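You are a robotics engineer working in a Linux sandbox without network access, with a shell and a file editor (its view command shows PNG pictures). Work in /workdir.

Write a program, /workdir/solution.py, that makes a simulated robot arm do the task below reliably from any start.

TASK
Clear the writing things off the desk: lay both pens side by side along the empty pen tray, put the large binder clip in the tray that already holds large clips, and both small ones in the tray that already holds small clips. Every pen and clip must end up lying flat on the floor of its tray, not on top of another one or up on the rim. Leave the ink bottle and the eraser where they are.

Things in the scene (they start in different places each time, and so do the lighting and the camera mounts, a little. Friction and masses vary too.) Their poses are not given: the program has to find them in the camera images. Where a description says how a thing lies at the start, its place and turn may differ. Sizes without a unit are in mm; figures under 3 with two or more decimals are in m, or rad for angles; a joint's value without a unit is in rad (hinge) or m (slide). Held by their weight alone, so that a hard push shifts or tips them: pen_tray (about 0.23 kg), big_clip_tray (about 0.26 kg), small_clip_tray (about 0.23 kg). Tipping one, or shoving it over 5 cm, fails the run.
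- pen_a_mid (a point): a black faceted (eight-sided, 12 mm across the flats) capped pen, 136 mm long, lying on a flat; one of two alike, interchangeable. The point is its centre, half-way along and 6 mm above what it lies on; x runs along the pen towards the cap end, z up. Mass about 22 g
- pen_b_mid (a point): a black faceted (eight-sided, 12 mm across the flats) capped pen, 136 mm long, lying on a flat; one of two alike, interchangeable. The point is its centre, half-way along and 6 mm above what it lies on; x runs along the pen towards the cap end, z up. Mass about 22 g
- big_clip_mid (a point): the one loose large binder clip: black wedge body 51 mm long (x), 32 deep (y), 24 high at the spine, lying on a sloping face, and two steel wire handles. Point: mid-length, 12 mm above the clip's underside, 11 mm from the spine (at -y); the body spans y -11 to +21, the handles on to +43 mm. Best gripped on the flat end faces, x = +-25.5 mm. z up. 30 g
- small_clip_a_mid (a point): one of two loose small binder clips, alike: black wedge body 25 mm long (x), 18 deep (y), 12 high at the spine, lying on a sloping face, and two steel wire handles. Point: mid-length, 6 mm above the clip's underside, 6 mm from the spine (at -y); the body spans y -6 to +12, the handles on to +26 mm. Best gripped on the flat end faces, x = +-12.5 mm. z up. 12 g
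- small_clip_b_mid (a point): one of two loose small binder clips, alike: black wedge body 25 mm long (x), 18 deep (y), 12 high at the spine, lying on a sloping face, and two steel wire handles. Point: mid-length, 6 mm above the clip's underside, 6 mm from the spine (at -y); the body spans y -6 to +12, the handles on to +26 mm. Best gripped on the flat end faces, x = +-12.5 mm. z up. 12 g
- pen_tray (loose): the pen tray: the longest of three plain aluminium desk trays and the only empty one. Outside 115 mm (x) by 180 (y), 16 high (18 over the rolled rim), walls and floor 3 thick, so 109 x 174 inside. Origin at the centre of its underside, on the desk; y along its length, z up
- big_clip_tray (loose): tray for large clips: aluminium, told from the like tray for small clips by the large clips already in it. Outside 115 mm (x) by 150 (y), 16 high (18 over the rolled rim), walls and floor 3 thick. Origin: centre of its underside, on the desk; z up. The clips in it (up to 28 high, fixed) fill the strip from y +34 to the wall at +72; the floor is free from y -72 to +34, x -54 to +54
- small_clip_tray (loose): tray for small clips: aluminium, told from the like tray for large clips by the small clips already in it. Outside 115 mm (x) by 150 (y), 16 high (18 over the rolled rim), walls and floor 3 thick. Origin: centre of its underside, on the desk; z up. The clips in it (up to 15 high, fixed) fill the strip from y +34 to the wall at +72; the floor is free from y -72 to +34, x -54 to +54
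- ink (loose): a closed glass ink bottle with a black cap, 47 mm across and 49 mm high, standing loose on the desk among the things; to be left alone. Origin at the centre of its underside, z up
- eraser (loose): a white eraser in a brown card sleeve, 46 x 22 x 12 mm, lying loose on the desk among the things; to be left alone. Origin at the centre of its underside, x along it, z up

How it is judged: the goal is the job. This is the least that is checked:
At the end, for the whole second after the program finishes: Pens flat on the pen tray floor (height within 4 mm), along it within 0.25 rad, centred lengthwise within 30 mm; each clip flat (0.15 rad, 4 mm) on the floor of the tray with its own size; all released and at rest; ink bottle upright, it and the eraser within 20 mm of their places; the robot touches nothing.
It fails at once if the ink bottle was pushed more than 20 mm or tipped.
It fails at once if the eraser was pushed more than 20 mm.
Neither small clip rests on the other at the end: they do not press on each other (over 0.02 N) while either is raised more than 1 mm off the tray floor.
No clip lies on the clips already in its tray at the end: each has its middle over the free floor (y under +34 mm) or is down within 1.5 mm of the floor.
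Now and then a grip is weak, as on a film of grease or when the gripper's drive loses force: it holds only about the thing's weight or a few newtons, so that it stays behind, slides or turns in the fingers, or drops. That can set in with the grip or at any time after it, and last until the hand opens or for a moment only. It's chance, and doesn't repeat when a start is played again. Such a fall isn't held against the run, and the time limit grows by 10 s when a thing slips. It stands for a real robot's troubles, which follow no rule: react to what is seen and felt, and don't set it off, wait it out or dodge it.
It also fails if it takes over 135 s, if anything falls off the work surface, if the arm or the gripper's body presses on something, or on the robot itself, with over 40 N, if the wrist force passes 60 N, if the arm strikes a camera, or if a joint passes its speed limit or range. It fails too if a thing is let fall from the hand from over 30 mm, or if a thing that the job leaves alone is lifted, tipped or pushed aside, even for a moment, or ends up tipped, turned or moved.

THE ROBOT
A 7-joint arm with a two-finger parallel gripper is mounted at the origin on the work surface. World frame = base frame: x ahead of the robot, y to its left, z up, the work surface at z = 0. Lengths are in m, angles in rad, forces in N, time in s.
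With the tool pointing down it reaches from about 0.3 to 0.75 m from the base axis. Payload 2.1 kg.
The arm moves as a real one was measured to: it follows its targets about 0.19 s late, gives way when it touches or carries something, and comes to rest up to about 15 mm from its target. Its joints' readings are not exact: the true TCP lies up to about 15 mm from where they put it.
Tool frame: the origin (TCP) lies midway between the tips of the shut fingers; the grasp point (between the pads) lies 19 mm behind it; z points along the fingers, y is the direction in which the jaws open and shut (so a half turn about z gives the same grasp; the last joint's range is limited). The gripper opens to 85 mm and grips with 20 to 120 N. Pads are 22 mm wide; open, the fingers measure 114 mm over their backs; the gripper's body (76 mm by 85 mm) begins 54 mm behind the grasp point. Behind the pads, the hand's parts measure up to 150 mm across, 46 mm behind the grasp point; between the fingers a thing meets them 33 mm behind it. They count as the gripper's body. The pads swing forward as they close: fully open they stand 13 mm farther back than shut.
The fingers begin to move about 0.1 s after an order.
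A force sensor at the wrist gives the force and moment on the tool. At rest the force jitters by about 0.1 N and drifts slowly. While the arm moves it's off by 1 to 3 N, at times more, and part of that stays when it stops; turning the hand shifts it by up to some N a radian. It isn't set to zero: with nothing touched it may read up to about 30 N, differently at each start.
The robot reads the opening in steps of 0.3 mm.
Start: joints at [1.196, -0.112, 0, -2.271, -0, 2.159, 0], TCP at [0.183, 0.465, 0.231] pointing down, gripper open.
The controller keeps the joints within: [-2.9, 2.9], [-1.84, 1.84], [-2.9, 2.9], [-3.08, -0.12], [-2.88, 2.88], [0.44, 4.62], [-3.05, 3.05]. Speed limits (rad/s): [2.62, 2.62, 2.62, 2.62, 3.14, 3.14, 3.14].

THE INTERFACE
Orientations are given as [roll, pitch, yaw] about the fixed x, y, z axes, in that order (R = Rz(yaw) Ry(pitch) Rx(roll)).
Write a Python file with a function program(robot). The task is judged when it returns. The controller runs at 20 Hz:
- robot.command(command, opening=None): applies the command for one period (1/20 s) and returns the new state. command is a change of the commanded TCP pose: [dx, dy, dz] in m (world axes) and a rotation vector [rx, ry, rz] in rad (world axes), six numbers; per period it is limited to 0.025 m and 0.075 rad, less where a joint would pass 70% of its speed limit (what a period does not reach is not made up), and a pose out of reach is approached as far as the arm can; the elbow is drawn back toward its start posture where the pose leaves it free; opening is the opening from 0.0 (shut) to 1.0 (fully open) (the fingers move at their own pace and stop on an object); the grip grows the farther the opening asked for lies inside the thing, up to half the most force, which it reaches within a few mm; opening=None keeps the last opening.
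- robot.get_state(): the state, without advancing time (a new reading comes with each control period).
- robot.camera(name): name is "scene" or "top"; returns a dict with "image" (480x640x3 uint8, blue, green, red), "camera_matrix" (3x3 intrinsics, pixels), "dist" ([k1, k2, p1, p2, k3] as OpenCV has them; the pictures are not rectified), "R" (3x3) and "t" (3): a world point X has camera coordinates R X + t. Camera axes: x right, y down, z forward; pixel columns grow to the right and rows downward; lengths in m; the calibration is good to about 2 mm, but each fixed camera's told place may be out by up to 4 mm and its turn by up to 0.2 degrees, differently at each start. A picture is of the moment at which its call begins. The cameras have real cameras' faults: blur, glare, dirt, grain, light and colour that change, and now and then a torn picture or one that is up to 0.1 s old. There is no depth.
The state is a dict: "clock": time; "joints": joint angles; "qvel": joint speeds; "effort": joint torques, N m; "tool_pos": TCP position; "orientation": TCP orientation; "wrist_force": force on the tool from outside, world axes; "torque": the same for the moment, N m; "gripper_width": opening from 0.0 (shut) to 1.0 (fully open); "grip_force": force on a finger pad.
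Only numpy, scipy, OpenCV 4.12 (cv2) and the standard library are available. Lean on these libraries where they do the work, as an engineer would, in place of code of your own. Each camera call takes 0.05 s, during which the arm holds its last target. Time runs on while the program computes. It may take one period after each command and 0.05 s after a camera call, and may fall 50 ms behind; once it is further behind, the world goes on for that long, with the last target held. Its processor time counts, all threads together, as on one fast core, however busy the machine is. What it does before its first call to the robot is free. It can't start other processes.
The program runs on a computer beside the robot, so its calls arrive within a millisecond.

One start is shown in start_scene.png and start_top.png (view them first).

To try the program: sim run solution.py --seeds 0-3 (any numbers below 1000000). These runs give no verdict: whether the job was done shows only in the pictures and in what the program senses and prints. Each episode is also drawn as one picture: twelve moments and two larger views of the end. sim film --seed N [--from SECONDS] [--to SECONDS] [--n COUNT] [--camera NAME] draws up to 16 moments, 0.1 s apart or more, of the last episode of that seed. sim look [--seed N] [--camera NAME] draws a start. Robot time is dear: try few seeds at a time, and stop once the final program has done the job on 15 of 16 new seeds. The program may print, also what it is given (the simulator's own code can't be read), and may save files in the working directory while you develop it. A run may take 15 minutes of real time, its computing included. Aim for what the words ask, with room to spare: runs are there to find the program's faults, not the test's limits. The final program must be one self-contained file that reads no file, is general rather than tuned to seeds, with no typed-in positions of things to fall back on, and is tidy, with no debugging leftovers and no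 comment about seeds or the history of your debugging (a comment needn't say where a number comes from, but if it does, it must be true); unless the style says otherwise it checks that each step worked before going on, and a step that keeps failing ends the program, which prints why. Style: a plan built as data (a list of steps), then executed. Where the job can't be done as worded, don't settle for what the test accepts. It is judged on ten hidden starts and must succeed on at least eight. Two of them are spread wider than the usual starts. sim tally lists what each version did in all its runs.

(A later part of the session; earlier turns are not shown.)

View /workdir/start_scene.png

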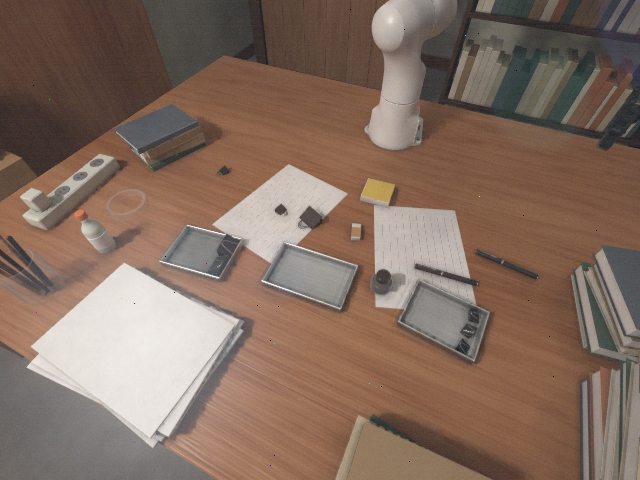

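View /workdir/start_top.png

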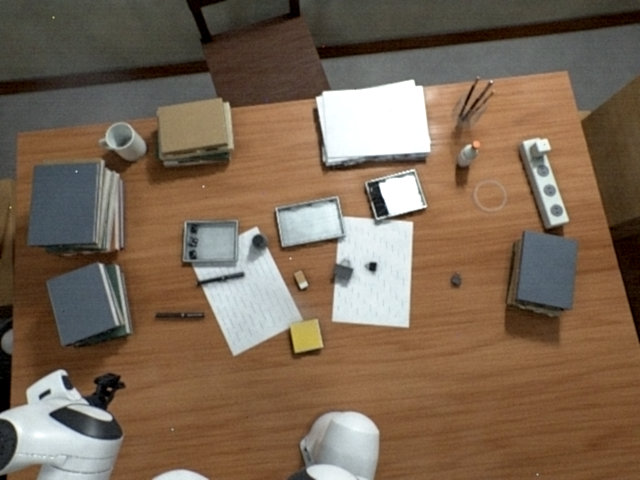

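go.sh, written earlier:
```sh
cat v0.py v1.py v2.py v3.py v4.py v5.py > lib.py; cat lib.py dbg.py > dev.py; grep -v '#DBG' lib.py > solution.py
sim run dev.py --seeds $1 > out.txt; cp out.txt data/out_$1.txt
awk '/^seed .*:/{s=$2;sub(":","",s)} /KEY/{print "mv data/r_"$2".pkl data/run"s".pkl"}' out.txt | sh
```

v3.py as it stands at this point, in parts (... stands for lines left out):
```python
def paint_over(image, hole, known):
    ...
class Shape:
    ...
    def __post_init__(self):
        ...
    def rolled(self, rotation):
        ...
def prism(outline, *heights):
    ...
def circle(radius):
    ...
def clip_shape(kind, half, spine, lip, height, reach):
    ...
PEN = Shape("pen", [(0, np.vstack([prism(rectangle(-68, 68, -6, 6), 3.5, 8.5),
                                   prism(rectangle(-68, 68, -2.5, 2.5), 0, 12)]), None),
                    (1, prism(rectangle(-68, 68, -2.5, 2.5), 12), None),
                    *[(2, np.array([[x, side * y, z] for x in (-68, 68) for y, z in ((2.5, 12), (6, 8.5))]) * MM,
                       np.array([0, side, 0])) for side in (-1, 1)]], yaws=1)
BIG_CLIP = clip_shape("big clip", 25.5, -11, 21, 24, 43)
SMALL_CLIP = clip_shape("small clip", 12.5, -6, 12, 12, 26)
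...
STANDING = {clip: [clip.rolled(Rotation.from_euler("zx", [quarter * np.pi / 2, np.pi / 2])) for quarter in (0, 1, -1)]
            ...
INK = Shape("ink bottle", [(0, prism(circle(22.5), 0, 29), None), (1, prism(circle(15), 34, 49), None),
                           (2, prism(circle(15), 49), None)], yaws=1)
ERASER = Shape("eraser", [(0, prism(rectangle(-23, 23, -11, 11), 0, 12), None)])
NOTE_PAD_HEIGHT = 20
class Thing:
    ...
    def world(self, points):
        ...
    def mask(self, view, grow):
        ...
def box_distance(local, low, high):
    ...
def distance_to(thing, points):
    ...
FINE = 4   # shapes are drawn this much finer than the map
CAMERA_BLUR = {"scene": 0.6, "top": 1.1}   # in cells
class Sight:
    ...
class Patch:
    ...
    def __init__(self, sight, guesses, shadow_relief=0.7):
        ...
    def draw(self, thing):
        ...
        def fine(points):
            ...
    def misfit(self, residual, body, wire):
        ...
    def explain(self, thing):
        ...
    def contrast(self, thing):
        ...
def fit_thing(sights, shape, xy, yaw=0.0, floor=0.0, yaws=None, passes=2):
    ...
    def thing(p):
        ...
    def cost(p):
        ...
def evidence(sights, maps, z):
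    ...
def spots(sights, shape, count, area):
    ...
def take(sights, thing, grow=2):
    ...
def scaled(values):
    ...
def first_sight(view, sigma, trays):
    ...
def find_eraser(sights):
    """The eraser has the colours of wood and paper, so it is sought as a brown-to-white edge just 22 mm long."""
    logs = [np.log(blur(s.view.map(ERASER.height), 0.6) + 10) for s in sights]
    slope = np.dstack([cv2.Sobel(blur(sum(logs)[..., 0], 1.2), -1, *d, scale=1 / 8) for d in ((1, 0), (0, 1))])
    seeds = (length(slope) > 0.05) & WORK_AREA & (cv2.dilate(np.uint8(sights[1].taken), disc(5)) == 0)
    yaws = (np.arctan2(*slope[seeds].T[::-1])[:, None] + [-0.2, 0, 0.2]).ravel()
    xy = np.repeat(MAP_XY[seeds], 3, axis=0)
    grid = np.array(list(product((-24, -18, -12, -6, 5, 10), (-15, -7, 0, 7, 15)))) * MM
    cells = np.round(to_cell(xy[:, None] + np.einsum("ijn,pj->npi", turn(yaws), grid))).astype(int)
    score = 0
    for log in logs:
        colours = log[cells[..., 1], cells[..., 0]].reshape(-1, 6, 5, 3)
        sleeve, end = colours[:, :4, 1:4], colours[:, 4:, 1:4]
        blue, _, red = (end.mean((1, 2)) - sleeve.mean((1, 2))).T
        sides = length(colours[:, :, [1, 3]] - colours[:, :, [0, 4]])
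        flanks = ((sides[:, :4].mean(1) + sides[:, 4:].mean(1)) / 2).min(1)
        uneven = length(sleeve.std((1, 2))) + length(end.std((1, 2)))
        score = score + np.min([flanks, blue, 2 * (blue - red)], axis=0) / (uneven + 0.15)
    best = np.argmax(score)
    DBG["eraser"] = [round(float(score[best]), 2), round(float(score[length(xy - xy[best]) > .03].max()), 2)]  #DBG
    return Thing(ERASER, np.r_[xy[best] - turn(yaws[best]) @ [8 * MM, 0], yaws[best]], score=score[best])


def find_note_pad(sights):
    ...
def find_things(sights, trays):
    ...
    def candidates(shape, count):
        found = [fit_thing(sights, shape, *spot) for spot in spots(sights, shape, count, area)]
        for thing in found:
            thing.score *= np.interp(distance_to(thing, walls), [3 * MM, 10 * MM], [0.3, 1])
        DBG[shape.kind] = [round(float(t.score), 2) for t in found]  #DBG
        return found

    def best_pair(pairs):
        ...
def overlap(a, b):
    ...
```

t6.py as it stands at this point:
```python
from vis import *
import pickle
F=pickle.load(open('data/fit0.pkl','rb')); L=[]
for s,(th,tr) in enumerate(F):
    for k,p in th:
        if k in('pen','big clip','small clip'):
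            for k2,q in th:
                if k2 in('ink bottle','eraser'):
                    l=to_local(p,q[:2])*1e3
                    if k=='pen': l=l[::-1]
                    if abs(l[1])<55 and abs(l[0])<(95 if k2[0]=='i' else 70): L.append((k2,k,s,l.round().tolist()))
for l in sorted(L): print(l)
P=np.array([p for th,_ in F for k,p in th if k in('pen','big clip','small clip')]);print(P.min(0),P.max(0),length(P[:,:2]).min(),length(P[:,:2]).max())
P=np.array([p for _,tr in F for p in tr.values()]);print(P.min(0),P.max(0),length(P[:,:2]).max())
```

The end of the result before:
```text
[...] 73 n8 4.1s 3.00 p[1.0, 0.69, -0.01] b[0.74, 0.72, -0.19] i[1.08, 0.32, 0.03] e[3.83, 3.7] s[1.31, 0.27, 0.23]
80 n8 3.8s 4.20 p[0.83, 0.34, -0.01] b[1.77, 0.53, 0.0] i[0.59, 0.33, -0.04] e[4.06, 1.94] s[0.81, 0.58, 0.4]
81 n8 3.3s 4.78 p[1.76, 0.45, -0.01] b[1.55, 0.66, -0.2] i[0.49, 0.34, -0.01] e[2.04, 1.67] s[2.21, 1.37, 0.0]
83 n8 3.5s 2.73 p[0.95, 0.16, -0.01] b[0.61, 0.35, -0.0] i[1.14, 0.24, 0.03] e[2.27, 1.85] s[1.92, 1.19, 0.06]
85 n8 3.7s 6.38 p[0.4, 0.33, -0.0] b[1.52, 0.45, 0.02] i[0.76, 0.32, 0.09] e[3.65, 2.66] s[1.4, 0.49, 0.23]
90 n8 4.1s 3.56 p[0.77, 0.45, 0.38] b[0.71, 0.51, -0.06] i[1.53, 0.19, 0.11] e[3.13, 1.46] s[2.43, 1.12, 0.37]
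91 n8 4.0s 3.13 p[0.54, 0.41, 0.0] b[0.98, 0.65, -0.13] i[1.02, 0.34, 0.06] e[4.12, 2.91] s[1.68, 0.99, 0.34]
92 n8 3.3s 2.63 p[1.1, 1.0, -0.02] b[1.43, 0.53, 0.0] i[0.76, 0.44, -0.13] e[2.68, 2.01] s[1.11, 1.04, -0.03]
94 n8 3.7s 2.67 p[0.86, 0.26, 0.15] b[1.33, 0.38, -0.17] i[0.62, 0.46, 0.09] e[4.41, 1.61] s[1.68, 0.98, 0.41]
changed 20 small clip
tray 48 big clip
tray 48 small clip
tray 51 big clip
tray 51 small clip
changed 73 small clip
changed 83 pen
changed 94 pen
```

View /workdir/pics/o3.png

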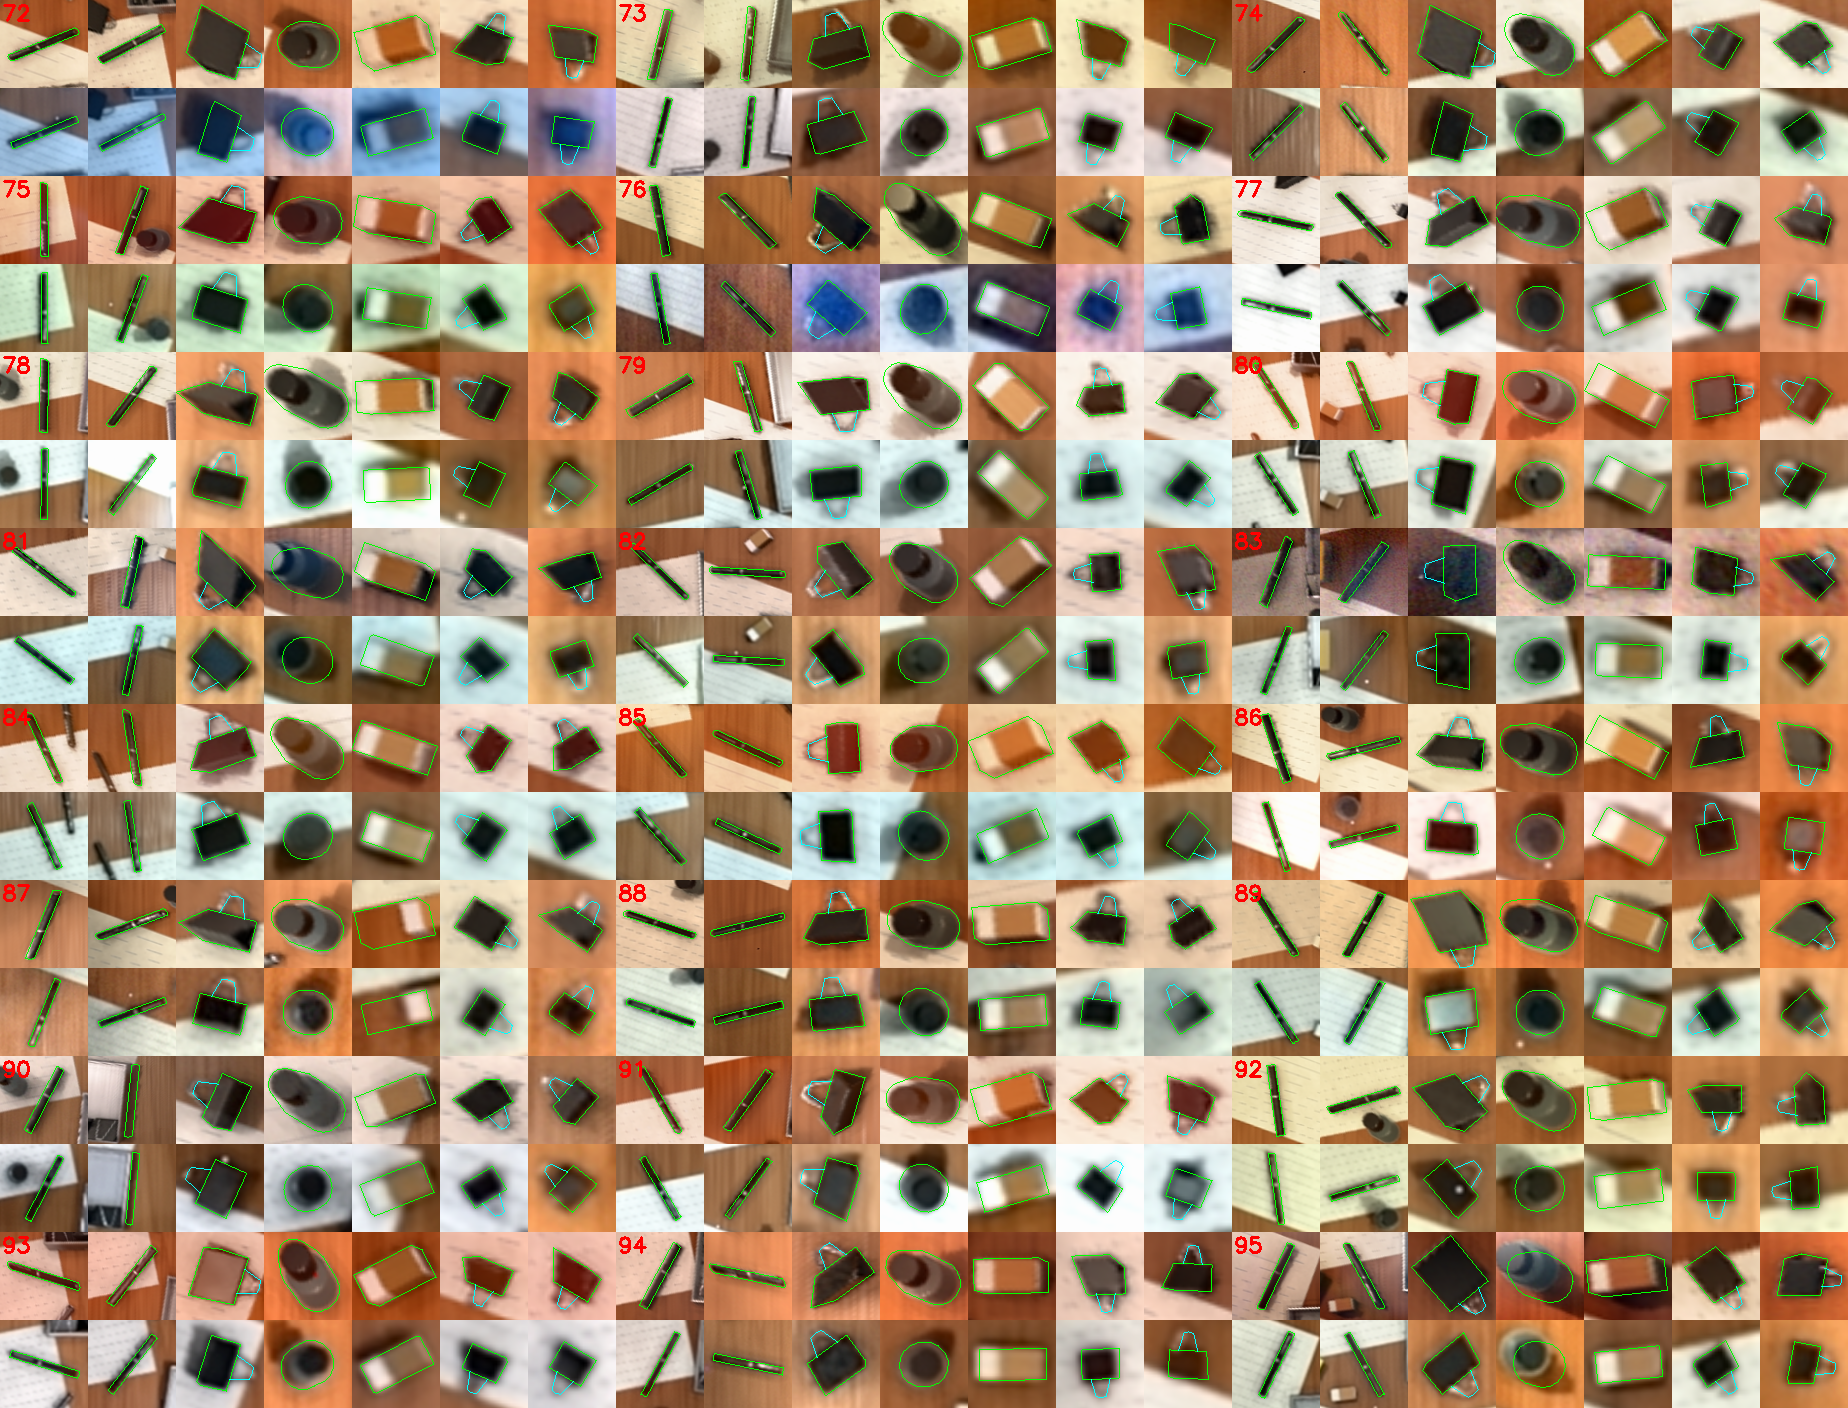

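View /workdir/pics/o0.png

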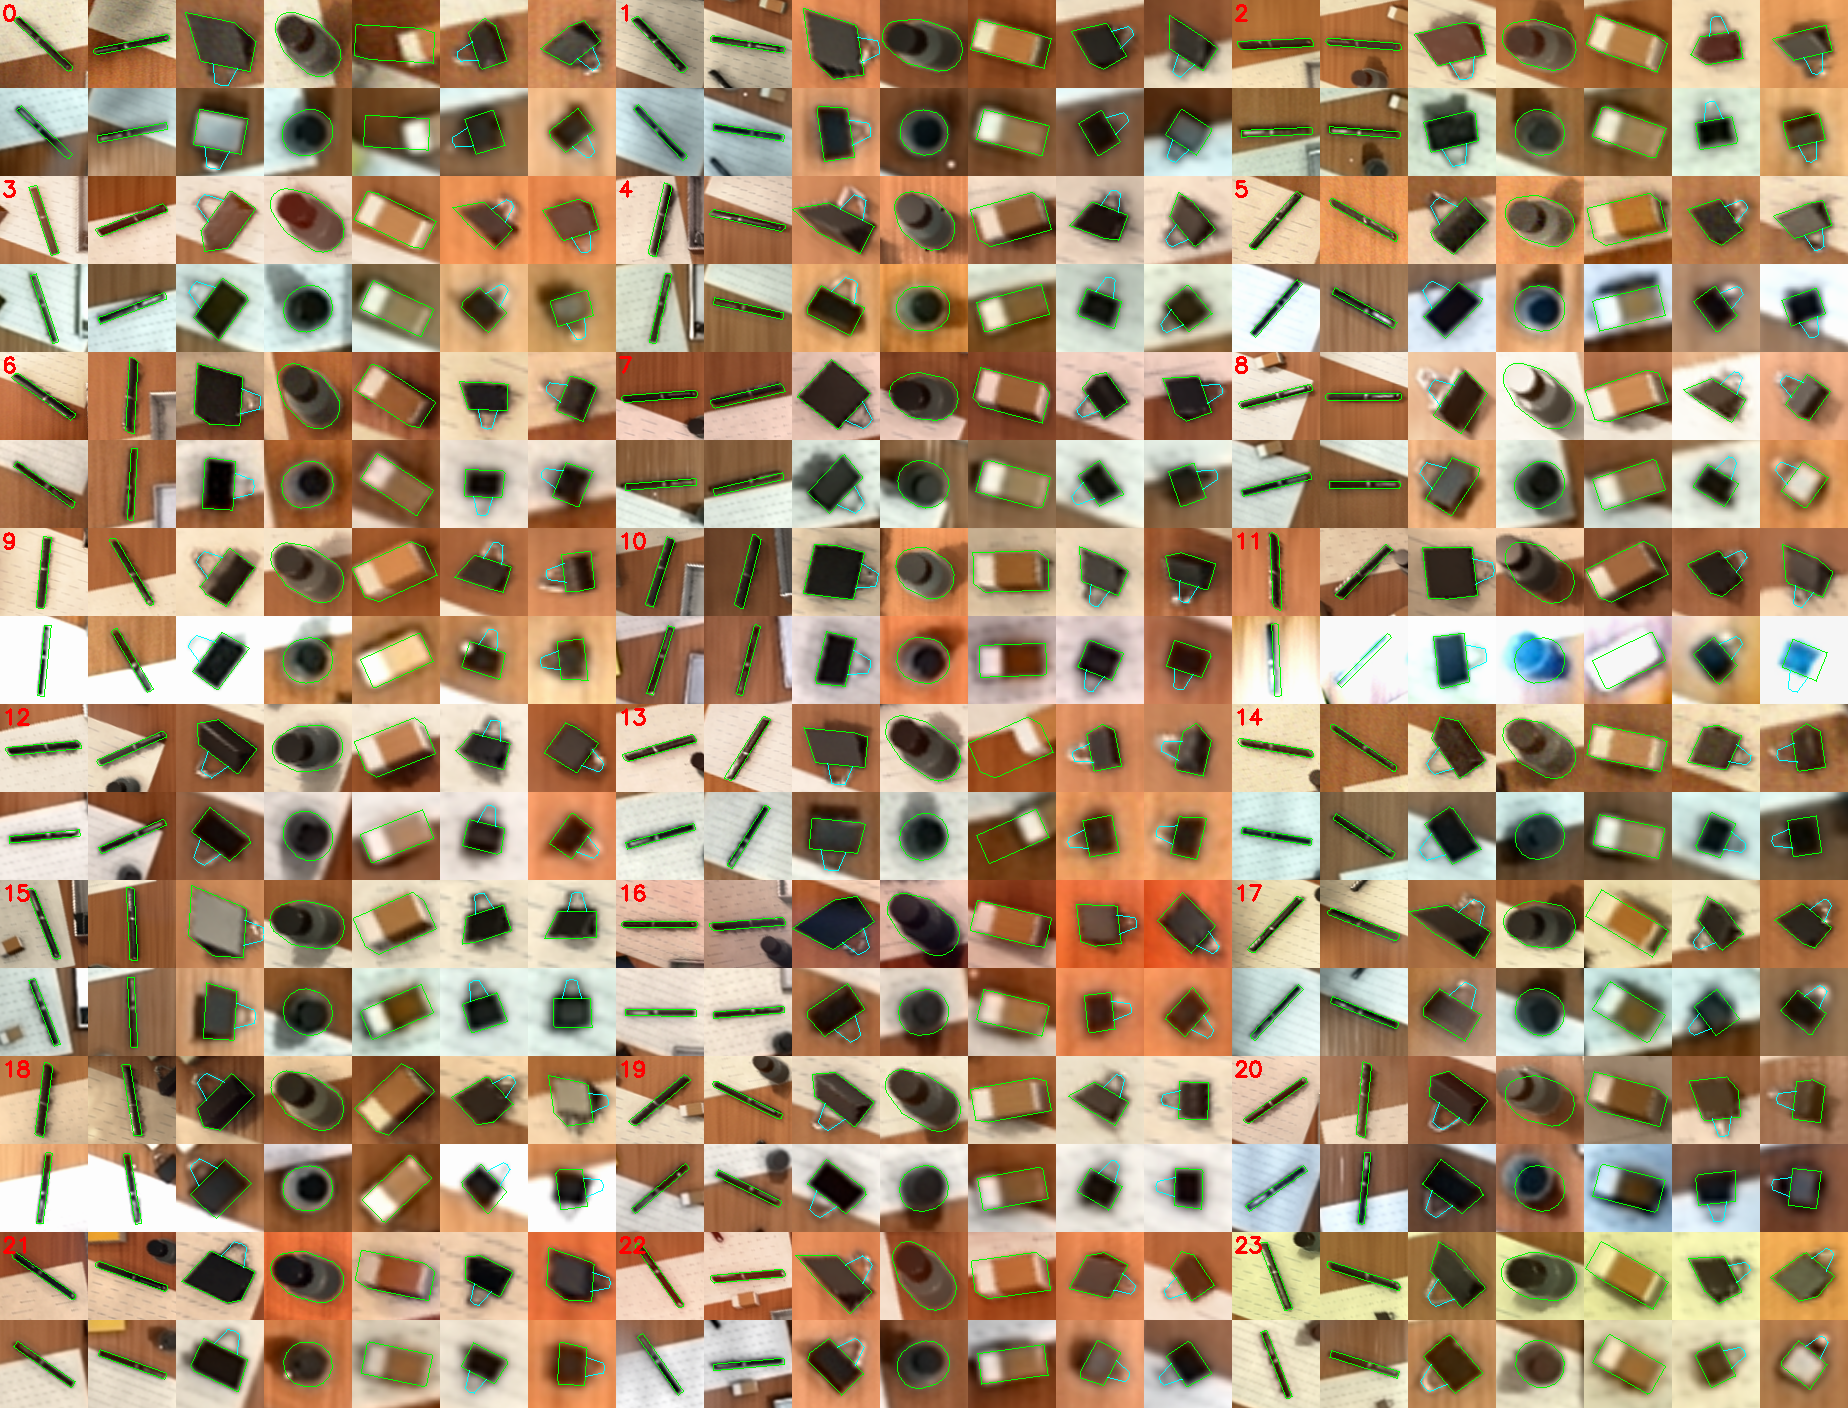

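```bash
cd /workdir; python3 - <<'E'
s=open('v3.py').read()
s=s.replace("np.interp(distance_to(thing, walls), [3 * MM, 10 * MM], [0.3, 1])","np.interp(length(walls[:, :2] - thing.pose[:2]).min(), [13 * MM, 23 * MM], [0.2, 1])")
s=s.replace("        flanks = ((sides[:, :4].mean(1) + sides[:, 4:].mean(1)) / 2).min(1)\n","        by_sleeve, by_end = sides[:, :3].mean(1), sides[:, 4:].mean(1)\n        flanks = np.minimum(((by_sleeve + by_end) / 2).min(1), 2 * by_sleeve.mean(1))\n")
open('v3.py','w').write(s)
E
cat v1.py v2.py v3.py > vis.py; cp data/fit0.pkl data/lab.pkl; OMP_NUM_THREADS=1 python3 t4.py 0 96 > t4.txt 2>&1; python3 - <<'E'
import re,pickle,numpy as np
lab=pickle.load(open('data/lab.pkl','rb')); F=pickle.load(open('data/fit0.pkl','rb'))
for s,(a,b) in enumerate(zip(lab,F)):
    for k,p in b[0]:
        if min(np.hypot(*(p-q)[:2]) for k2,q in a[0] if k2==k)>.006: print('changed',s,k)
        if k=='eraser' and (abs(p[2])<2.2 or abs(p[1])>.15): print('odd eraser',s,p)
E
sh go.sh 100-105; grep -v "obs\|KEY\|note pad\|drawn" out.txt
```

```text
odd eraser 0 [0.36801272 0.05154906 0.05639797]
changed 13 eraser
odd eraser 34 [0.5816778  0.15375248 2.85681987]
changed 51 eraser
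odd eraser 52 [ 0.38197727  0.23260267 -3.06618714]
odd eraser 54 [ 0.64937312  0.19510436 -2.743083  ]
odd eraser 59 [0.63667044 0.23558353 2.55676103]
odd eraser 79 [ 0.61179275  0.23551761 -2.38051629]
changed 87 eraser
changed 90 pen
odd eraser 90 [0.57343604 0.17504953 2.76386571]
seed 100: ran (76.24 s, 4.34 s of it while the program computed)
  peaks (forces smoothed over 0.04 s; joint_speed as a share of its limit): {'wrist_N': 10.09, 'joint_speed': 0.63}
  printed:
      0.1 s  survey
      3.7 s  calibrate
      9.0 s  pick pen
       grasp [0. 0.] 32 100
       grip 9.5 60 [1.2 1.  2.2]
     14.4 s  place pen
       down 2.4 9.5 61 [ 1.2 -0.3  8.7]
     22.5 s  pick small clip
       grasp [-0.  1.] 45 23
       grip 22.3 59 [ 1.  -0.5  2.6]
     28.8 s  place small clip
       down 0.8 22.3 59 [-1.5  0.1  6. ]
     33.8 s  pick big clip
       grasp [0. 0.] 71 19
       grip 49.2 63 [1.8 0.1 3.3]
     39.7 s  place big clip
       down -0.2 49.2 64 [0.4 0.2 7.7]
     46.3 s  pick pen
       grasp [0. 0.] 32 70
       grip 9.5 60 [ 0.9 -0.   2.4]
     51.5 s  place pen
       down 2.2 9.5 60 [-0.6  0.7  9.2]
     57.8 s  pick small clip
       grasp [-0.  1.] 45 90
       grip 22.3 59 [ 1.  -0.2  2.5]
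     63.7 s  place small clip
       down 1.0 22.3 59 [-0.9 -0.3  7.7]
     71.2 s  inspect
       seen pen [ 0.623 -0.266  1.445] [ 0.  1. 15.] 0.58 0.003 True [-18.   1.]
       seen pen [ 0.657 -0.268 -1.689] [-1.  4. 23.] 0.53 0.003 True [17.  3.]
       seen big clip [ 0.533  0.236 -3.008] [ 2.000e+00 -2.000e+00 -6.265e+03] 2.02 0.003 True [ 2. -6.]
       seen small clip [0.691 0.041 1.557] [ 1.  1. 55.] 1.25 0.003 True [-13. -18.]
       seen small clip [0.735 0.039 1.582] [-1.  2. 80.] 1.33 0.003 True [ 31. -17.]
    Done: both pens and all three clips were seen in their trays.
seed 101: ran (72.43 s, 5.12 s of it while the program computed)
  peaks (forces smoothed over 0.04 s; joint_speed as a share of its limit): {'wrist_N': 10.11, 'joint_speed': 0.64}
  printed:
      0.1 s  survey
      4.5 s  calibrate
     10.0 s  pick small clip
       grasp [-0.  1.] 45 100
       grip 21.8 62 [1.  0.8 2.5]
     15.1 s  place small clip
       down 0.5 21.8 62 [-1.9 -0.3  5.3]
     20.1 s  pick pen
       grasp [0. 0.] 32 18
       grip 9.5 60 [1.  0.1 2.4]
     25.6 s  place pen
       down 0.6 9.5 61 [ 0.4 -0.4  4.8]
     32.7 s  pick small clip
       grasp [-0.  1.] 45 49
       grip 22.1 59 [ 1.1 -0.5  2.2]
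     38.5 s  place small clip
       down 1.0 22.1 59 [0.2 0.2 5.5]
     46.3 s  pick big clip
       grasp [0. 0.] 71 52
       grip 49.2 62 [1.6 0.6 3.3]
     51.3 s  place big clip
       no sight 1.402924137905603
       no sight 1.402924137905603
       down 0.7 49.2 64 [-1.9  0.2  4.7]
     56.7 s  pick pen
       grasp [0. 0.] 32 45
       grip 9.5 60 [ 0.8 -0.   2.1]
     61.7 s  place pen
       down 0.4 9.5 61 [ 0.8 -1.3  4.8]
     66.5 s  inspect
       seen pen [ 0.536 -0.319  1.61 ] [7. 0. 9.] 0.59 0.003 True [25. -0.]
       seen pen [ 0.494 -0.314  1.596] [ 1.  6. -4.] 0.57 0.003 True [-17.   6.]
       seen big clip [ 0.657 -0.061 -0.015] [-0.  2. 25.] 2.31 0.003 True [ -0. -33.]
       seen small clip [ 0.562  0.156 -1.435] [-3. -1. 82.] 1.52 0.003 True [-35. -20.]
       seen small clip [ 0.618  0.161 -1.443] [ 6.  2. 74.] 1.86 0.003 True [ 20. -18.]
    Done: both pens and all three clips were seen in their trays.
seed 102: ran (75.83 s, 4.53 s of it while the program computed)
  peaks (forces smoothed over 0.04 s; joint_speed as a share of its limit): {'wrist_N': 11.13, 'joint_speed': 0.5}
  printed:
      0.1 s  survey
      4.0 s  calibrate
      9.4 s  pick small clip
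       grasp [-0.  1.] 45 16
       grip 22.3 61 [1.5 0.8 2.7]
     15.3 s  place small clip
       down 0.5 22.3 62 [1.  0.6 8.4]
     22.5 s  pick pen
       grasp [0. 0.] 32 25
       grip 9.5 60 [ 1.4 -0.1  2. ]
     27.7 s  place pen
       no sight 1.8601748268119507
       no sight 1.8601748268119507
       down 0.2 9.5 61 [ 2.1 -0.   9.5]
     33.7 s  pick pen
       grasp [0. 0.] 32 35
       grip 9.5 61 [1.1 0.  2.1]
     38.4 s  place pen
       no sight 2.084464322917347
       no sight 2.084464322917347
       down 0.6 9.5 61 [-0.6 -0.1  8.6]
     44.0 s  pick small clip
       grasp [0. 1.] 45 100
       grip 22.3 59 [ 1.6 -0.2  2.7]
     50.5 s  place small clip
       down 0.9 22.3 60 [-1.5 -0.5  5. ]
     57.6 s  pick big clip
       grasp [0. 0.] 71 100
       grip 49.2 63 [ 1.5 -1.7  3.6]
     63.9 s  place big clip
       down 0.3 49.2 64 [-2.2  1.   4.2]
     70.1 s  inspect
       seen pen [0.622 0.002 1.538] [ 3.  2. 25.] 0.85 0.003 True [-15.   2.]
       seen pen [ 0.653 -0.002  1.531] [-2.  0. 19.] 0.75 0.003 True [16.  0.]
       seen big clip [ 0.634 -0.226  0.055] [ 0.  6. 34.] 2.65 0.003 True [  0. -28.]
       seen small clip [ 0.589  0.222 -1.533] [ 3.  1. 81.] 1.73 0.003 True [-29. -18.]
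       seen small clip [ 0.632  0.22  -1.578] [ 0.  1. 36.] 1.89 0.003 True [ 14. -18.]
    Done: both pens and all three clips were seen in their trays.
seed 103: ran (73.58 s, 4.53 s of it while the program computed)
  peaks (forces smoothed over 0.04 s; joint_speed as a share of its limit): {'wrist_N': 10.55, 'joint_speed': 0.63}
  printed:
      0.1 s  survey
      3.8 s  calibrate
      9.8 s  pick small clip
       grasp [0. 1.] 45 100
       grip 22.3 59 [1.  0.8 2.6]
     14.9 s  place small clip
       down 0.7 22.3 60 [-2.3 -0.3  4.6]
     21.1 s  pick pen
       grasp [0. 0.] 32 83
       grip 9.5 60 [ 1.  -0.9  2.1]
     26.2 s  place pen
       down 1.2 9.5 61 [-0.8  0.7  8.2]
     32.4 s  pick small clip
       grasp [-0.  1.] 45 23
       grip 22.3 59 [ 1.2 -0.3  2.4]
     37.5 s  place small clip
       down 0.6 22.3 59 [-2.3 -0.3  4.8]
     43.6 s  pick pen
       grasp [-16.   0.] 32 11
       grip 9.5 60 [ 0.9 -0.2  2.5]
     49.5 s  place pen
       down 1.4 9.5 60 [ 0.9 -0.4  4.9]
     56.1 s  pick big clip
       grasp [0. 0.] 71 100
       grip 48.9 62 [ 1.9 -0.6  3.6]
     63.2 s  place big clip
       down -0.3 48.9 63 [0.9 0.6 5.1]
     69.8 s  inspect
       seen pen [ 0.612 -0.314  1.685] [-0.  0.  5.] 0.77 0.003 True [-18.   0.]
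       seen pen [ 0.647 -0.304  1.707] [-1.  6. 26.] 0.61 0.003 True [17.  6.]
       seen big clip [ 0.513  0.301 -1.486] [ 4.000e+00 -1.000e+00 -6.237e+03] 2.66 0.003 True [-12. -20.]
       seen small clip [ 0.722  0.062 -1.486] [-4.  1. 12.] 1.7 0.003 True [ 10. -18.]
       seen small clip [ 0.68   0.059 -1.408] [ 0.  1. 91.] 1.59 0.003 True [-32. -18.]
    Done: both pens and all three clips were seen in their trays.
seed 104: ran (76.38 s, 4.68 s of it while the program computed)
  peaks (forces smoothed over 0.04 s; joint_speed as a share of its limit): {'wrist_N': 9.35, 'joint_speed': 0.52}
  printed:
      0.1 s  survey
      4.0 s  calibrate
      9.4 s  pick small clip
       grasp [-0.  1.] 45 79
       grip 22.3 59 [1.  1.3 2.5]
     15.3 s  place small clip
       down -0.1 22.3 59 [ 1.6 -0.4  8. ]
     21.4 s  pick pen
       grasp [0. 0.] 32 16
       grip 9.5 61 [0.9 0.3 2.3]
     27.1 s  place pen
       down 0.3 9.5 61 [1.5 0.5 7.5]
     33.1 s  pick small clip
       grasp [0. 1.] 45 87
       grip 22.3 59 [1.3 0.3 2.6]
     39.8 s  place small clip
       down 1.0 22.3 59 [-2.  -0.1  5.9]
     46.0 s  pick pen
       grasp [0. 0.] 32 100
       grip 9.5 60 [ 1.3 -0.   2.3]
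     51.6 s  place pen
       down 0.3 9.5 60 [ 0.  -0.1  8.9]
     57.4 s  pick big clip
       grasp [0. 0.] 71 100
       grip 49.2 62 [ 1.7 -1.4  3.3]
     64.7 s  place big clip
       down 0.2 49.2 63 [-1.7  0.4  5.8]
     70.7 s  inspect
       seen pen [0.565 0.193 1.471] [ 1. -2. 16.] 1.04 0.003 True [20. -2.]
       seen pen [0.528 0.199 1.472] [ 1. -1. 17.] 1.02 0.003 True [-17.  -1.]
       seen big clip [ 0.664 -0.217  0.001] [ 2. -2. 31.] 2.6 0.003 True [  2. -36.]
       seen small clip [ 0.704  0.031 -1.494] [-1.  1. 62.] 1.69 0.003 True [ 13. -18.]
       seen small clip [ 0.66   0.029 -1.524] [ 1. -0. 32.] 1.92 0.003 True [-31. -19.]
    Done: both pens and all three clips were seen in their trays.
seed 105: ran (73.3 s, 5.4 s of it while the program computed)
  peaks (forces smoothed over 0.04 s; joint_speed as a share of its limit): {'wrist_N': 10.43, 'joint_speed': 0.55}
  printed:
      0.1 s  survey
      4.8 s  calibrate
     10.4 s  pick pen
       grasp [0. 0.] 32 61
       grip 9.5 60 [1.3 0.8 2. ]
     16.8 s  place pen
       no sight 1.4839111626053374
       no sight 1.4839111626053374
       down 0.7 9.5 61 [ 1.8 -0.4  8.6]
     22.7 s  pick big clip
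       grasp [0. 0.] 71 14
       grip 49.2 63 [ 2.  -0.6  3.3]
     28.2 s  place big clip
       down -0.1 49.2 64 [0.9 0.9 4.6]
     33.3 s  pick small clip
       grasp [-0.  1.] 45 31
       grip 22.3 59 [1.7 0.2 2.6]
     39.0 s  place small clip
       down 1.2 22.3 59 [-1.2  0.9  4.7]
     45.4 s  pick small clip
       grasp [-0.  1.] 45 57
       grip 22.3 59 [ 1.3 -0.6  2.8]
     51.2 s  place small clip
       down 0.4 22.3 61 [-1.9  1.   4.6]
     56.5 s  pick pen
       grasp [0. 0.] 32 100
       grip 9.5 60 [ 0.3 -0.4  2. ]
     62.5 s  place pen
       no sight 0.9292869087311822
       no sight 0.9292869087311822
       down 0.1 9.5 61 [-1.   0.1  4.5]
     68.4 s  inspect
       seen pen [ 0.606 -0.003  1.596] [ 3. -4. 22.] 0.76 0.003 True [-15.  -4.]
       seen pen [0.637 0.    1.583] [-2. -0.  9.] 0.95 0.003 True [16. -0.]
       seen big clip [ 0.526  0.334 -3.095] [-0.000e+00  1.000e+00 -6.246e+03] 2.06 0.003 True [-0. -3.]
       seen small clip [ 0.593 -0.384 -1.432] [ 3.  1. -4.] 1.26 0.003 True [-30. -18.]
       seen small clip [ 0.636 -0.376 -1.448] [ -0.   2. -21.] 1.18 0.003 True [ 14. -17.]
    Done: both pens and all three clips were seen in their trays.
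6 run
```

```bash
cd /workdir; sed -i 's|axis=0) / (uneven + 0.15)|axis=0) / (uneven + 0.15 + 0.3 * (red - 0.4).clip(0))|' v3.py
cat > stage.py <<'E'


_choose = Desk.choose_place
def choose_place(self, item, grip, gap, hand_yaw):
    hand, pose = _choose(self, item, grip, gap, hand_yaw)
    d = STAGE.pop(item.shape.kind, None)
    if d is not None:
        print('   STAGED', d)
        hand = np.r_[to_world(self.trays[item.shape.kind].pose, np.array(d[:2]) * MM), hand[2] - np.sign(hand[2]) * d[2]]
    return hand, pose
Desk.choose_place = choose_place
E
cat > stage.sh <<'E'
cat v0.py v1.py v2.py v3.py v4.py v5.py dbg.py stage.py > staged.py; echo "STAGE=$2" >> staged.py
sim run staged.py --seeds $1 > out.txt; cp out.txt data/stage_$1.txt
awk '/^seed .*:/{s=$2;sub(":","",s)} /KEY/{print "mv data/r_"$2".pkl data/run"s".pkl"}' out.txt | sh
grep -v "obs\|KEY\|note pad\|drawn\|no sight" out.txt
E
sh stage.sh 110 '{"pen":(15,0,1.2),"small clip":(0,48,0)}'; sh stage.sh 111 '{"big clip":(0,-68,0),"small clip":(-54,-19,0)}'
```

```text
seed 110: ran (73.65 s, 15.0 s of it while the program computed)
  peaks (forces smoothed over 0.04 s; joint_speed as a share of its limit): {'wrist_N': 11.73, 'joint_speed': 0.6}
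  printed:
      0.1 s  survey
      4.0 s  calibrate
      9.5 s  pick big clip
       grasp [0. 0.] 71 100
       grip 49.2 63 [1.8 1.8 3.6]
     16.6 s  place big clip
       down -0.3 49.2 64 [-1.4 -0.1  4.5]
     21.4 s  pick small clip
       grasp [0. 1.] 45 22
       grip 22.3 59 [1.3 0.8 2.4]
     28.3 s  place small clip
       STAGED (0, 48, 0)
       down 12.1 22.3 62 [-2.3 -0.7  4.7]
             place small clip failed: it came down above the tray's floor
     32.5 s  let_go
     32.5 s  inspect
       seen pen [ 0.407 -0.238  0.086] [-0. -0. -1.] 1.32 0.0 True [-231.   27.]
       seen pen [ 0.442 -0.372  1.074] [ 0.  0. -0.] 0.64 0.0 True [-196. -107.]
       seen big clip [0.563 0.301 0.031] [-3.  2.  6.] 2.55 0.003 True [ -3. -32.]
       seen small clip [ 0.465 -0.131  0.316] [ -0.   0. -12.] 2.43 0.0 True [-150. -248.]
       search 1.35 [1.34 1.01 0.74] [0.82 0.59 0.6 ]
       seen small clip [0.635 0.139 1.45 ] [ 17.  53. -45.] 1.35 0.003 True [-0. 35.]
     38.3 s  pick small clip
       grasp [-4.  1.] 41 6
             pick small clip failed: the fingers met something above the floor
     43.5 s  let_go
     44.0 s  inspect
       seen pen [ 0.407 -0.238  0.088] [0. 0. 2.] 1.32 0.0 True [-231.   27.]
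       seen pen [ 0.441 -0.373  1.073] [-1. -1. -1.] 0.65 0.0 True [-196. -108.]
       seen big clip [0.563 0.301 0.031] [0. 0. 0.] 2.56 0.003 True [ -3. -32.]
       seen small clip [ 0.465 -0.132  0.301] [  0.  -0. -15.] 2.43 0.0 True [-149. -248.]
       search 1.24 [1.24 0.92 0.65] [0.78 0.58 0.54]
       seen small clip [0.636 0.14  1.499] [ 1.  1. 49.] 1.24 0.003 True [ 0. 36.]
     49.7 s  pick small clip
       grasp [-0.  1.] 33 5
             pick small clip failed: the fingers met something above the floor
     55.0 s  let_go
     55.5 s  inspect
       seen pen [ 0.407 -0.238  0.088] [0. 0. 0.] 1.32 0.0 True [-231.   27.]
       seen pen [ 0.441 -0.373  1.073] [0. 0. 0.] 0.65 0.0 True [-196. -108.]
       seen big clip [0.563 0.301 0.031] [0. 0. 0.] 2.56 0.003 True [ -3. -32.]
       seen small clip [ 0.465 -0.131  0.316] [-0.  0. 15.] 2.45 0.0 True [-150. -248.]
       search 1.22 [1.26 0.94 0.7 ] [0.74 0.61 0.64]
       seen small clip [0.637 0.14  1.522] [ 1.  0. 22.] 1.22 0.003 True [ 2. 36.]
     60.8 s  pick small clip
       grasp [-4.  1.] 41 5
             pick small clip failed: the fingers met something above the floor
     66.2 s  let_go
     66.8 s  inspect
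       seen pen [ 0.407 -0.238  0.088] [0. 0. 0.] 1.32 0.0 True [-231.   27.]
       seen pen [ 0.441 -0.373  1.073] [0. 0. 0.] 0.65 0.0 True [-196. -108.]
       seen big clip [0.563 0.301 0.031] [0. 0. 0.] 2.56 0.003 True [ -3. -32.]
       seen small clip [ 0.465 -0.131  0.316] [0. 0. 0.] 2.45 0.0 True [-150. -248.]
       search 1.04 [1.02 0.77 0.56] [0.73 0.61 0.56]
       seen small clip [0.638 0.14  1.459] [  1.  -0. -63.] 1.04 0.003 True [ 3. 36.]
     72.3 s  pick small clip
    Giving up: the small clip is still not in place after 4 tries.
1 run
seed 111: ran (85.42 s, 11.17 s of it while the program computed)
  peaks (forces smoothed over 0.04 s; joint_speed as a share of its limit): {'wrist_N': 10.36, 'joint_speed': 0.63}
  printed:
      0.1 s  survey
      4.6 s  calibrate
     10.0 s  pick small clip
       grasp [-0.  1.] 45 100
       grip 22.3 60 [1.5 1.1 2.5]
     15.5 s  place small clip
       STAGED (-54, -19, 0)
       down 12.7 22.3 61 [ 0.2 -0.   8. ]
             place small clip failed: it came down above the tray's floor
     19.9 s  let_go
     19.9 s  inspect
       seen pen [0.418 0.204 0.961] [-0. -1.  2.] 1.58 0.0 True [-175.  486.]
       seen pen [ 0.427 -0.111  2.127] [ 0. -0.  1.] 1.21 0.0 True [-180.  171.]
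       seen big clip [ 0.501 -0.224  2.3  ] [0. 1. 3.] 1.39 0.0 True [-204. -492.]
       seen small clip [ 0.404 -0.255  0.755] [0. 0. 5.] 1.77 0.0 True [-186. -300.]
       search 1.33 [0.87 0.54 0.46] [0.77 0.43 0.34]
       seen small clip [ 0.531  0.036 -1.484] [-8.  0. 20.] 1.33 0.003 True [-40. -18.]
     25.6 s  pick pen
       grasp [0. 0.] 32 87
       grip 9.5 60 [1.1 0.3 2.4]
     31.0 s  place pen
       down 1.5 9.5 60 [ 1.5 -1.1  8.5]
     37.1 s  pick big clip
       grasp [0. 0.] 71 16
       grip 49.2 63 [ 1.8 -0.9  3.4]
     43.0 s  place big clip
       STAGED (0, -68, 0)
       down 12.6 49.2 63 [-0.   0.4  7.5]
             place big clip failed: it came down above the tray's floor
     48.9 s  let_go
     48.9 s  inspect
       seen pen [ 0.603 -0.272  1.638] [ 6.  2. 20.] 0.79 0.003 True [-12.   2.]
       seen pen [ 0.427 -0.111  2.127] [0. 0. 0.] 1.23 0.0 True [-180.  171.]
       seen small clip [ 0.404 -0.255  0.755] [0. 0. 0.] 1.8 0.0 True [-186. -300.]
       seen small clip [ 0.531  0.036 -1.496] [  0.   0. -12.] 1.3 0.003 True [-40. -18.]
       search 0.79 [0.71 0.63 0.57] [0.6  0.41 0.37]
       seen big clip [0.636 0.241 0.146] [    6.   -48. -3144.] 0.79 0.003 True [ -1. -52.]
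     54.6 s  pick pen
       grasp [0. 0.] 32 69
       grip 9.5 60 [1.4 0.3 2.2]
     61.2 s  place pen
       down 1.1 9.5 61 [ 0.3 -0.2  4. ]
     67.4 s  pick small clip
       grasp [-0.  1.] 45 100
       grip 22.3 59 [ 0.8 -0.7  2.7]
     73.1 s  place small clip
       down -1.9 24.1 24 [1.4 0.3 9.1]
     80.7 s  inspect
       seen pen [ 0.603 -0.272  1.639] [ 0. -0.  1.] 0.77 0.003 True [-12.   2.]
       seen pen [ 0.634 -0.267  1.638] [ 0.  5. 20.] 0.72 0.003 True [19.  5.]
       seen big clip [0.636 0.241 0.146] [0. 0. 0.] 0.8 0.003 True [ -1. -52.]
       seen small clip [0.609 0.042 1.666] [ 6.  2. 29.] 1.72 0.003 True [ 38. -17.]
       seen small clip [ 0.53   0.036 -1.494] [-1.  0.  3.] 1.38 0.003 True [-41. -18.]
    Done: both pens and all three clips were seen in their trays.
1 run
```

```bash
cd /workdir; cat > zoom.py <<'E'
import pickle,sys,cv2,numpy as np
T=[]
for a in sys.argv[1:]:
    s,k,x,y=a.split(','); L=pickle.load(open(f'data/run{s}.pkl','rb'))['looks'][int(k)]; c=(np.array([float(x),float(y)])-[.16,-.6])/.002; r=[]
    for ov in (0,1):
      for im,dk,pts,*_ in L:
        im=cv2.warpAffine(im,np.array([[4,0,200-4*c[0]],[0,4,200-4*c[1]]]),(400,400),flags=2)
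        if ov:
          for p in pts: cv2.polylines(im,[cv2.convexHull(np.int32(((p-c)*4+200)*16))],True,(0,255,0),1,shift=4)
        r.append(im)
    T.append(np.hstack(r))
cv2.imwrite('pics/show.png',np.vstack(T))
E
python3 zoom.py 110,1,.635,.13 111,-1,.636,.26 111,-1,.57,.05
```

View /workdir/pics/show.png

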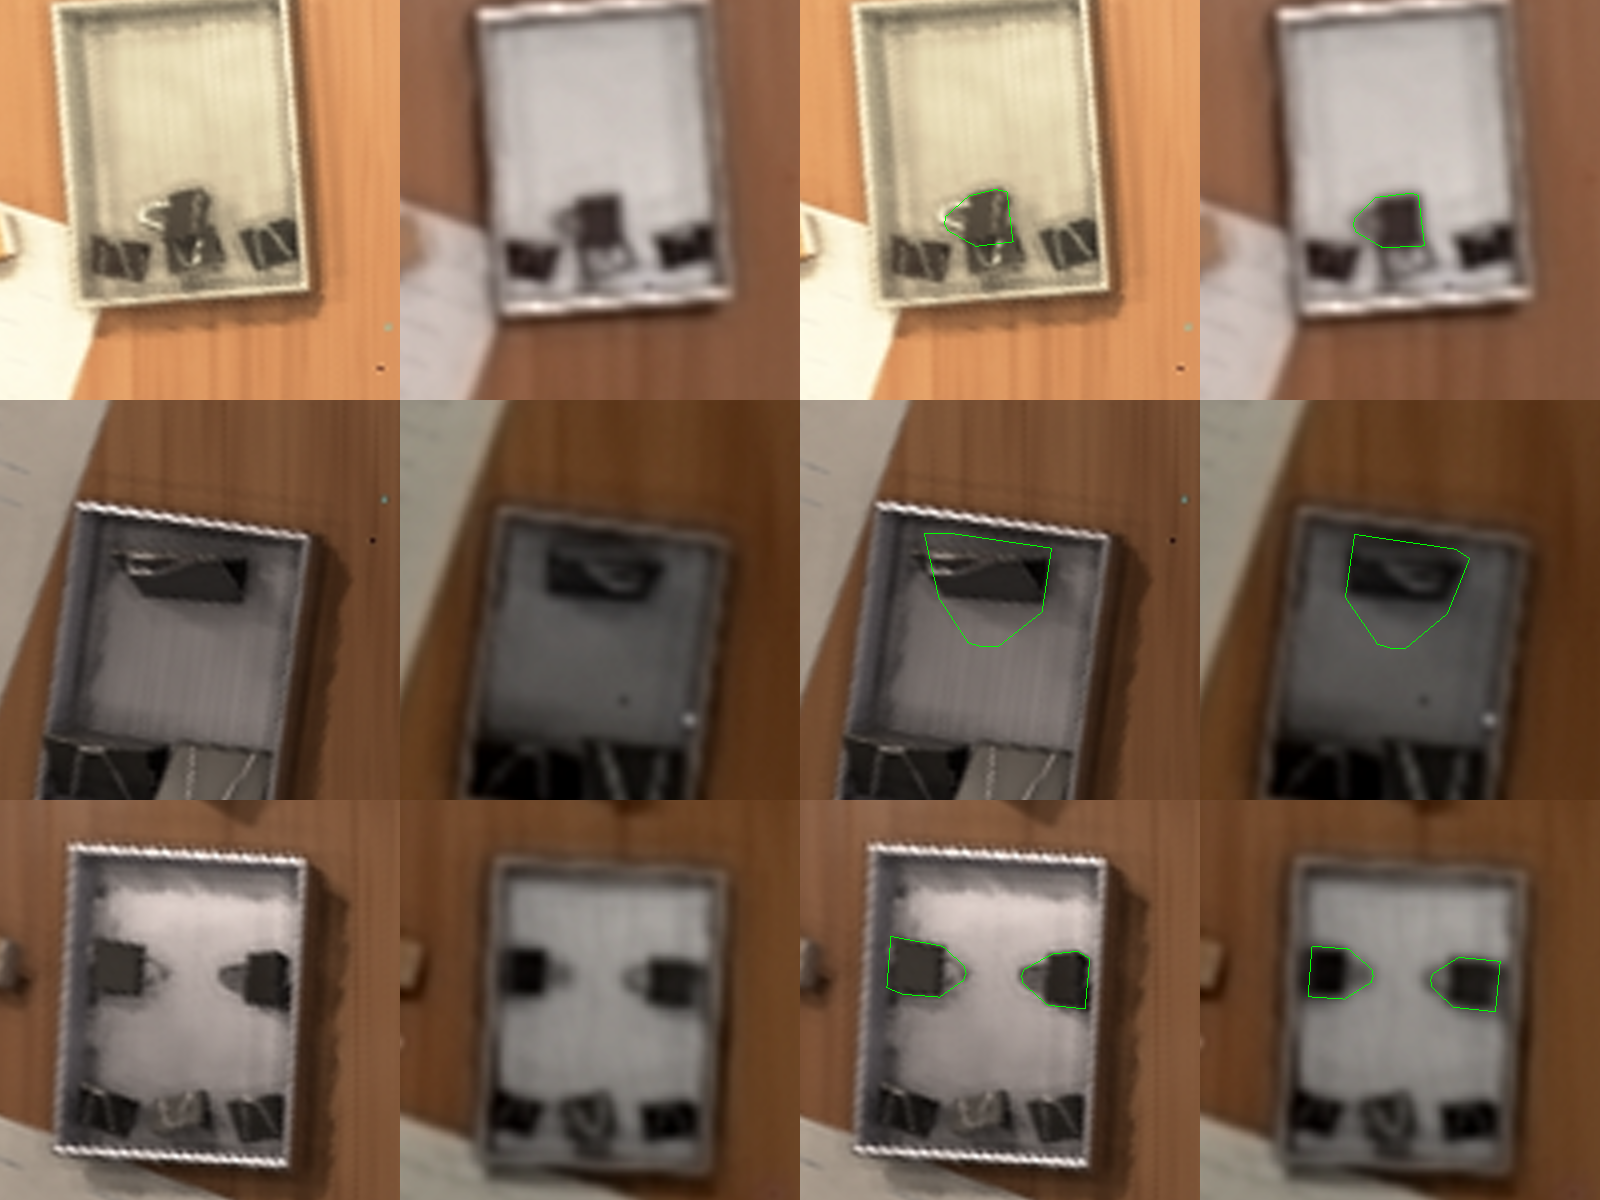

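```bash
cd /workdir; cat v0.py v1.py v2.py v3.py v4.py v5.py > lib.py; cat > t10.py <<'E'
from lib import *
import pickle
def sights(s,k):
    S=[]
    for (im,dk,pts,bg,c,th),sg in zip(pickle.load(open(f'data/run{s}.pkl','rb'))['looks'][k],(.6,1.1)):
        v=View.__new__(View); v.centre=c
        S.append(Sight(v,im.astype('f'),sg,dk.astype('f'),np.zeros(MAP_SHAPE,bool),background=bg.astype('f')))
    return S,th
if __name__=='__main__':
  S,_=sights(111,-1); T=[]
  for sh in [BIG_CLIP]+STANDING[BIG_CLIP][:1]:
    for xy in ([.636,.246],[.636,.238]):
        t=fit_thing(S,sh,np.array(xy),0,.003); print(t.pose,t.score,[(Patch(s,[t]).explain(t),Patch(s,[t]).contrast(t)) for s in S]); r=[]
        for s in S:
            c=to_cell(xy); im=cv2.warpAffine(s.image*2,np.array([[6,0,200-6*c[0]],[0,6,200-6*c[1]]]),(400,400),flags=2).clip(0,255).astype('u1')
            for p in [q for _,q,_ in sh.parts]+sh.wires: cv2.polylines(im,[cv2.convexHull(np.int32(((s.view.cells(t.world(p))-c)*6+200)*16))],True,(0,255,0),1,shift=4)
            r.append(im)
        T.append(np.vstack(r))
  cv2.imwrite('pics/show.png',np.hstack(T))
E
python3 t10.py
```

View /workdir/pics/show.png

```text
[0.63647052 0.24105097 0.14882908] 0.8026823112781013 [(np.float64(0.601125117681578), np.float32(0.42339438)), (np.float64(0.9673020573950649), np.float32(0.60015625))]
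[0.63616181 0.24078478 0.14128746] 0.8022200734296515 [(np.float64(0.593921937455211), np.float32(0.41888732)), (np.float64(0.9779304937931473), np.float32(0.6018447))]
[ 0.63659339  0.23693457 -3.10122941] 0.638880819951105 [(np.float64(0.7444863228314408), np.float32(0.38786414)), (np.float64(0.8373307341919236), np.float32(0.41991678))]
[ 0.63633829  0.23702194 -3.09126936] 0.6390157793939444 [(np.float64(0.7291143930250548), np.float32(0.3844535)), (np.float64(0.8510789901352735), np.float32(0.4243282))]
```

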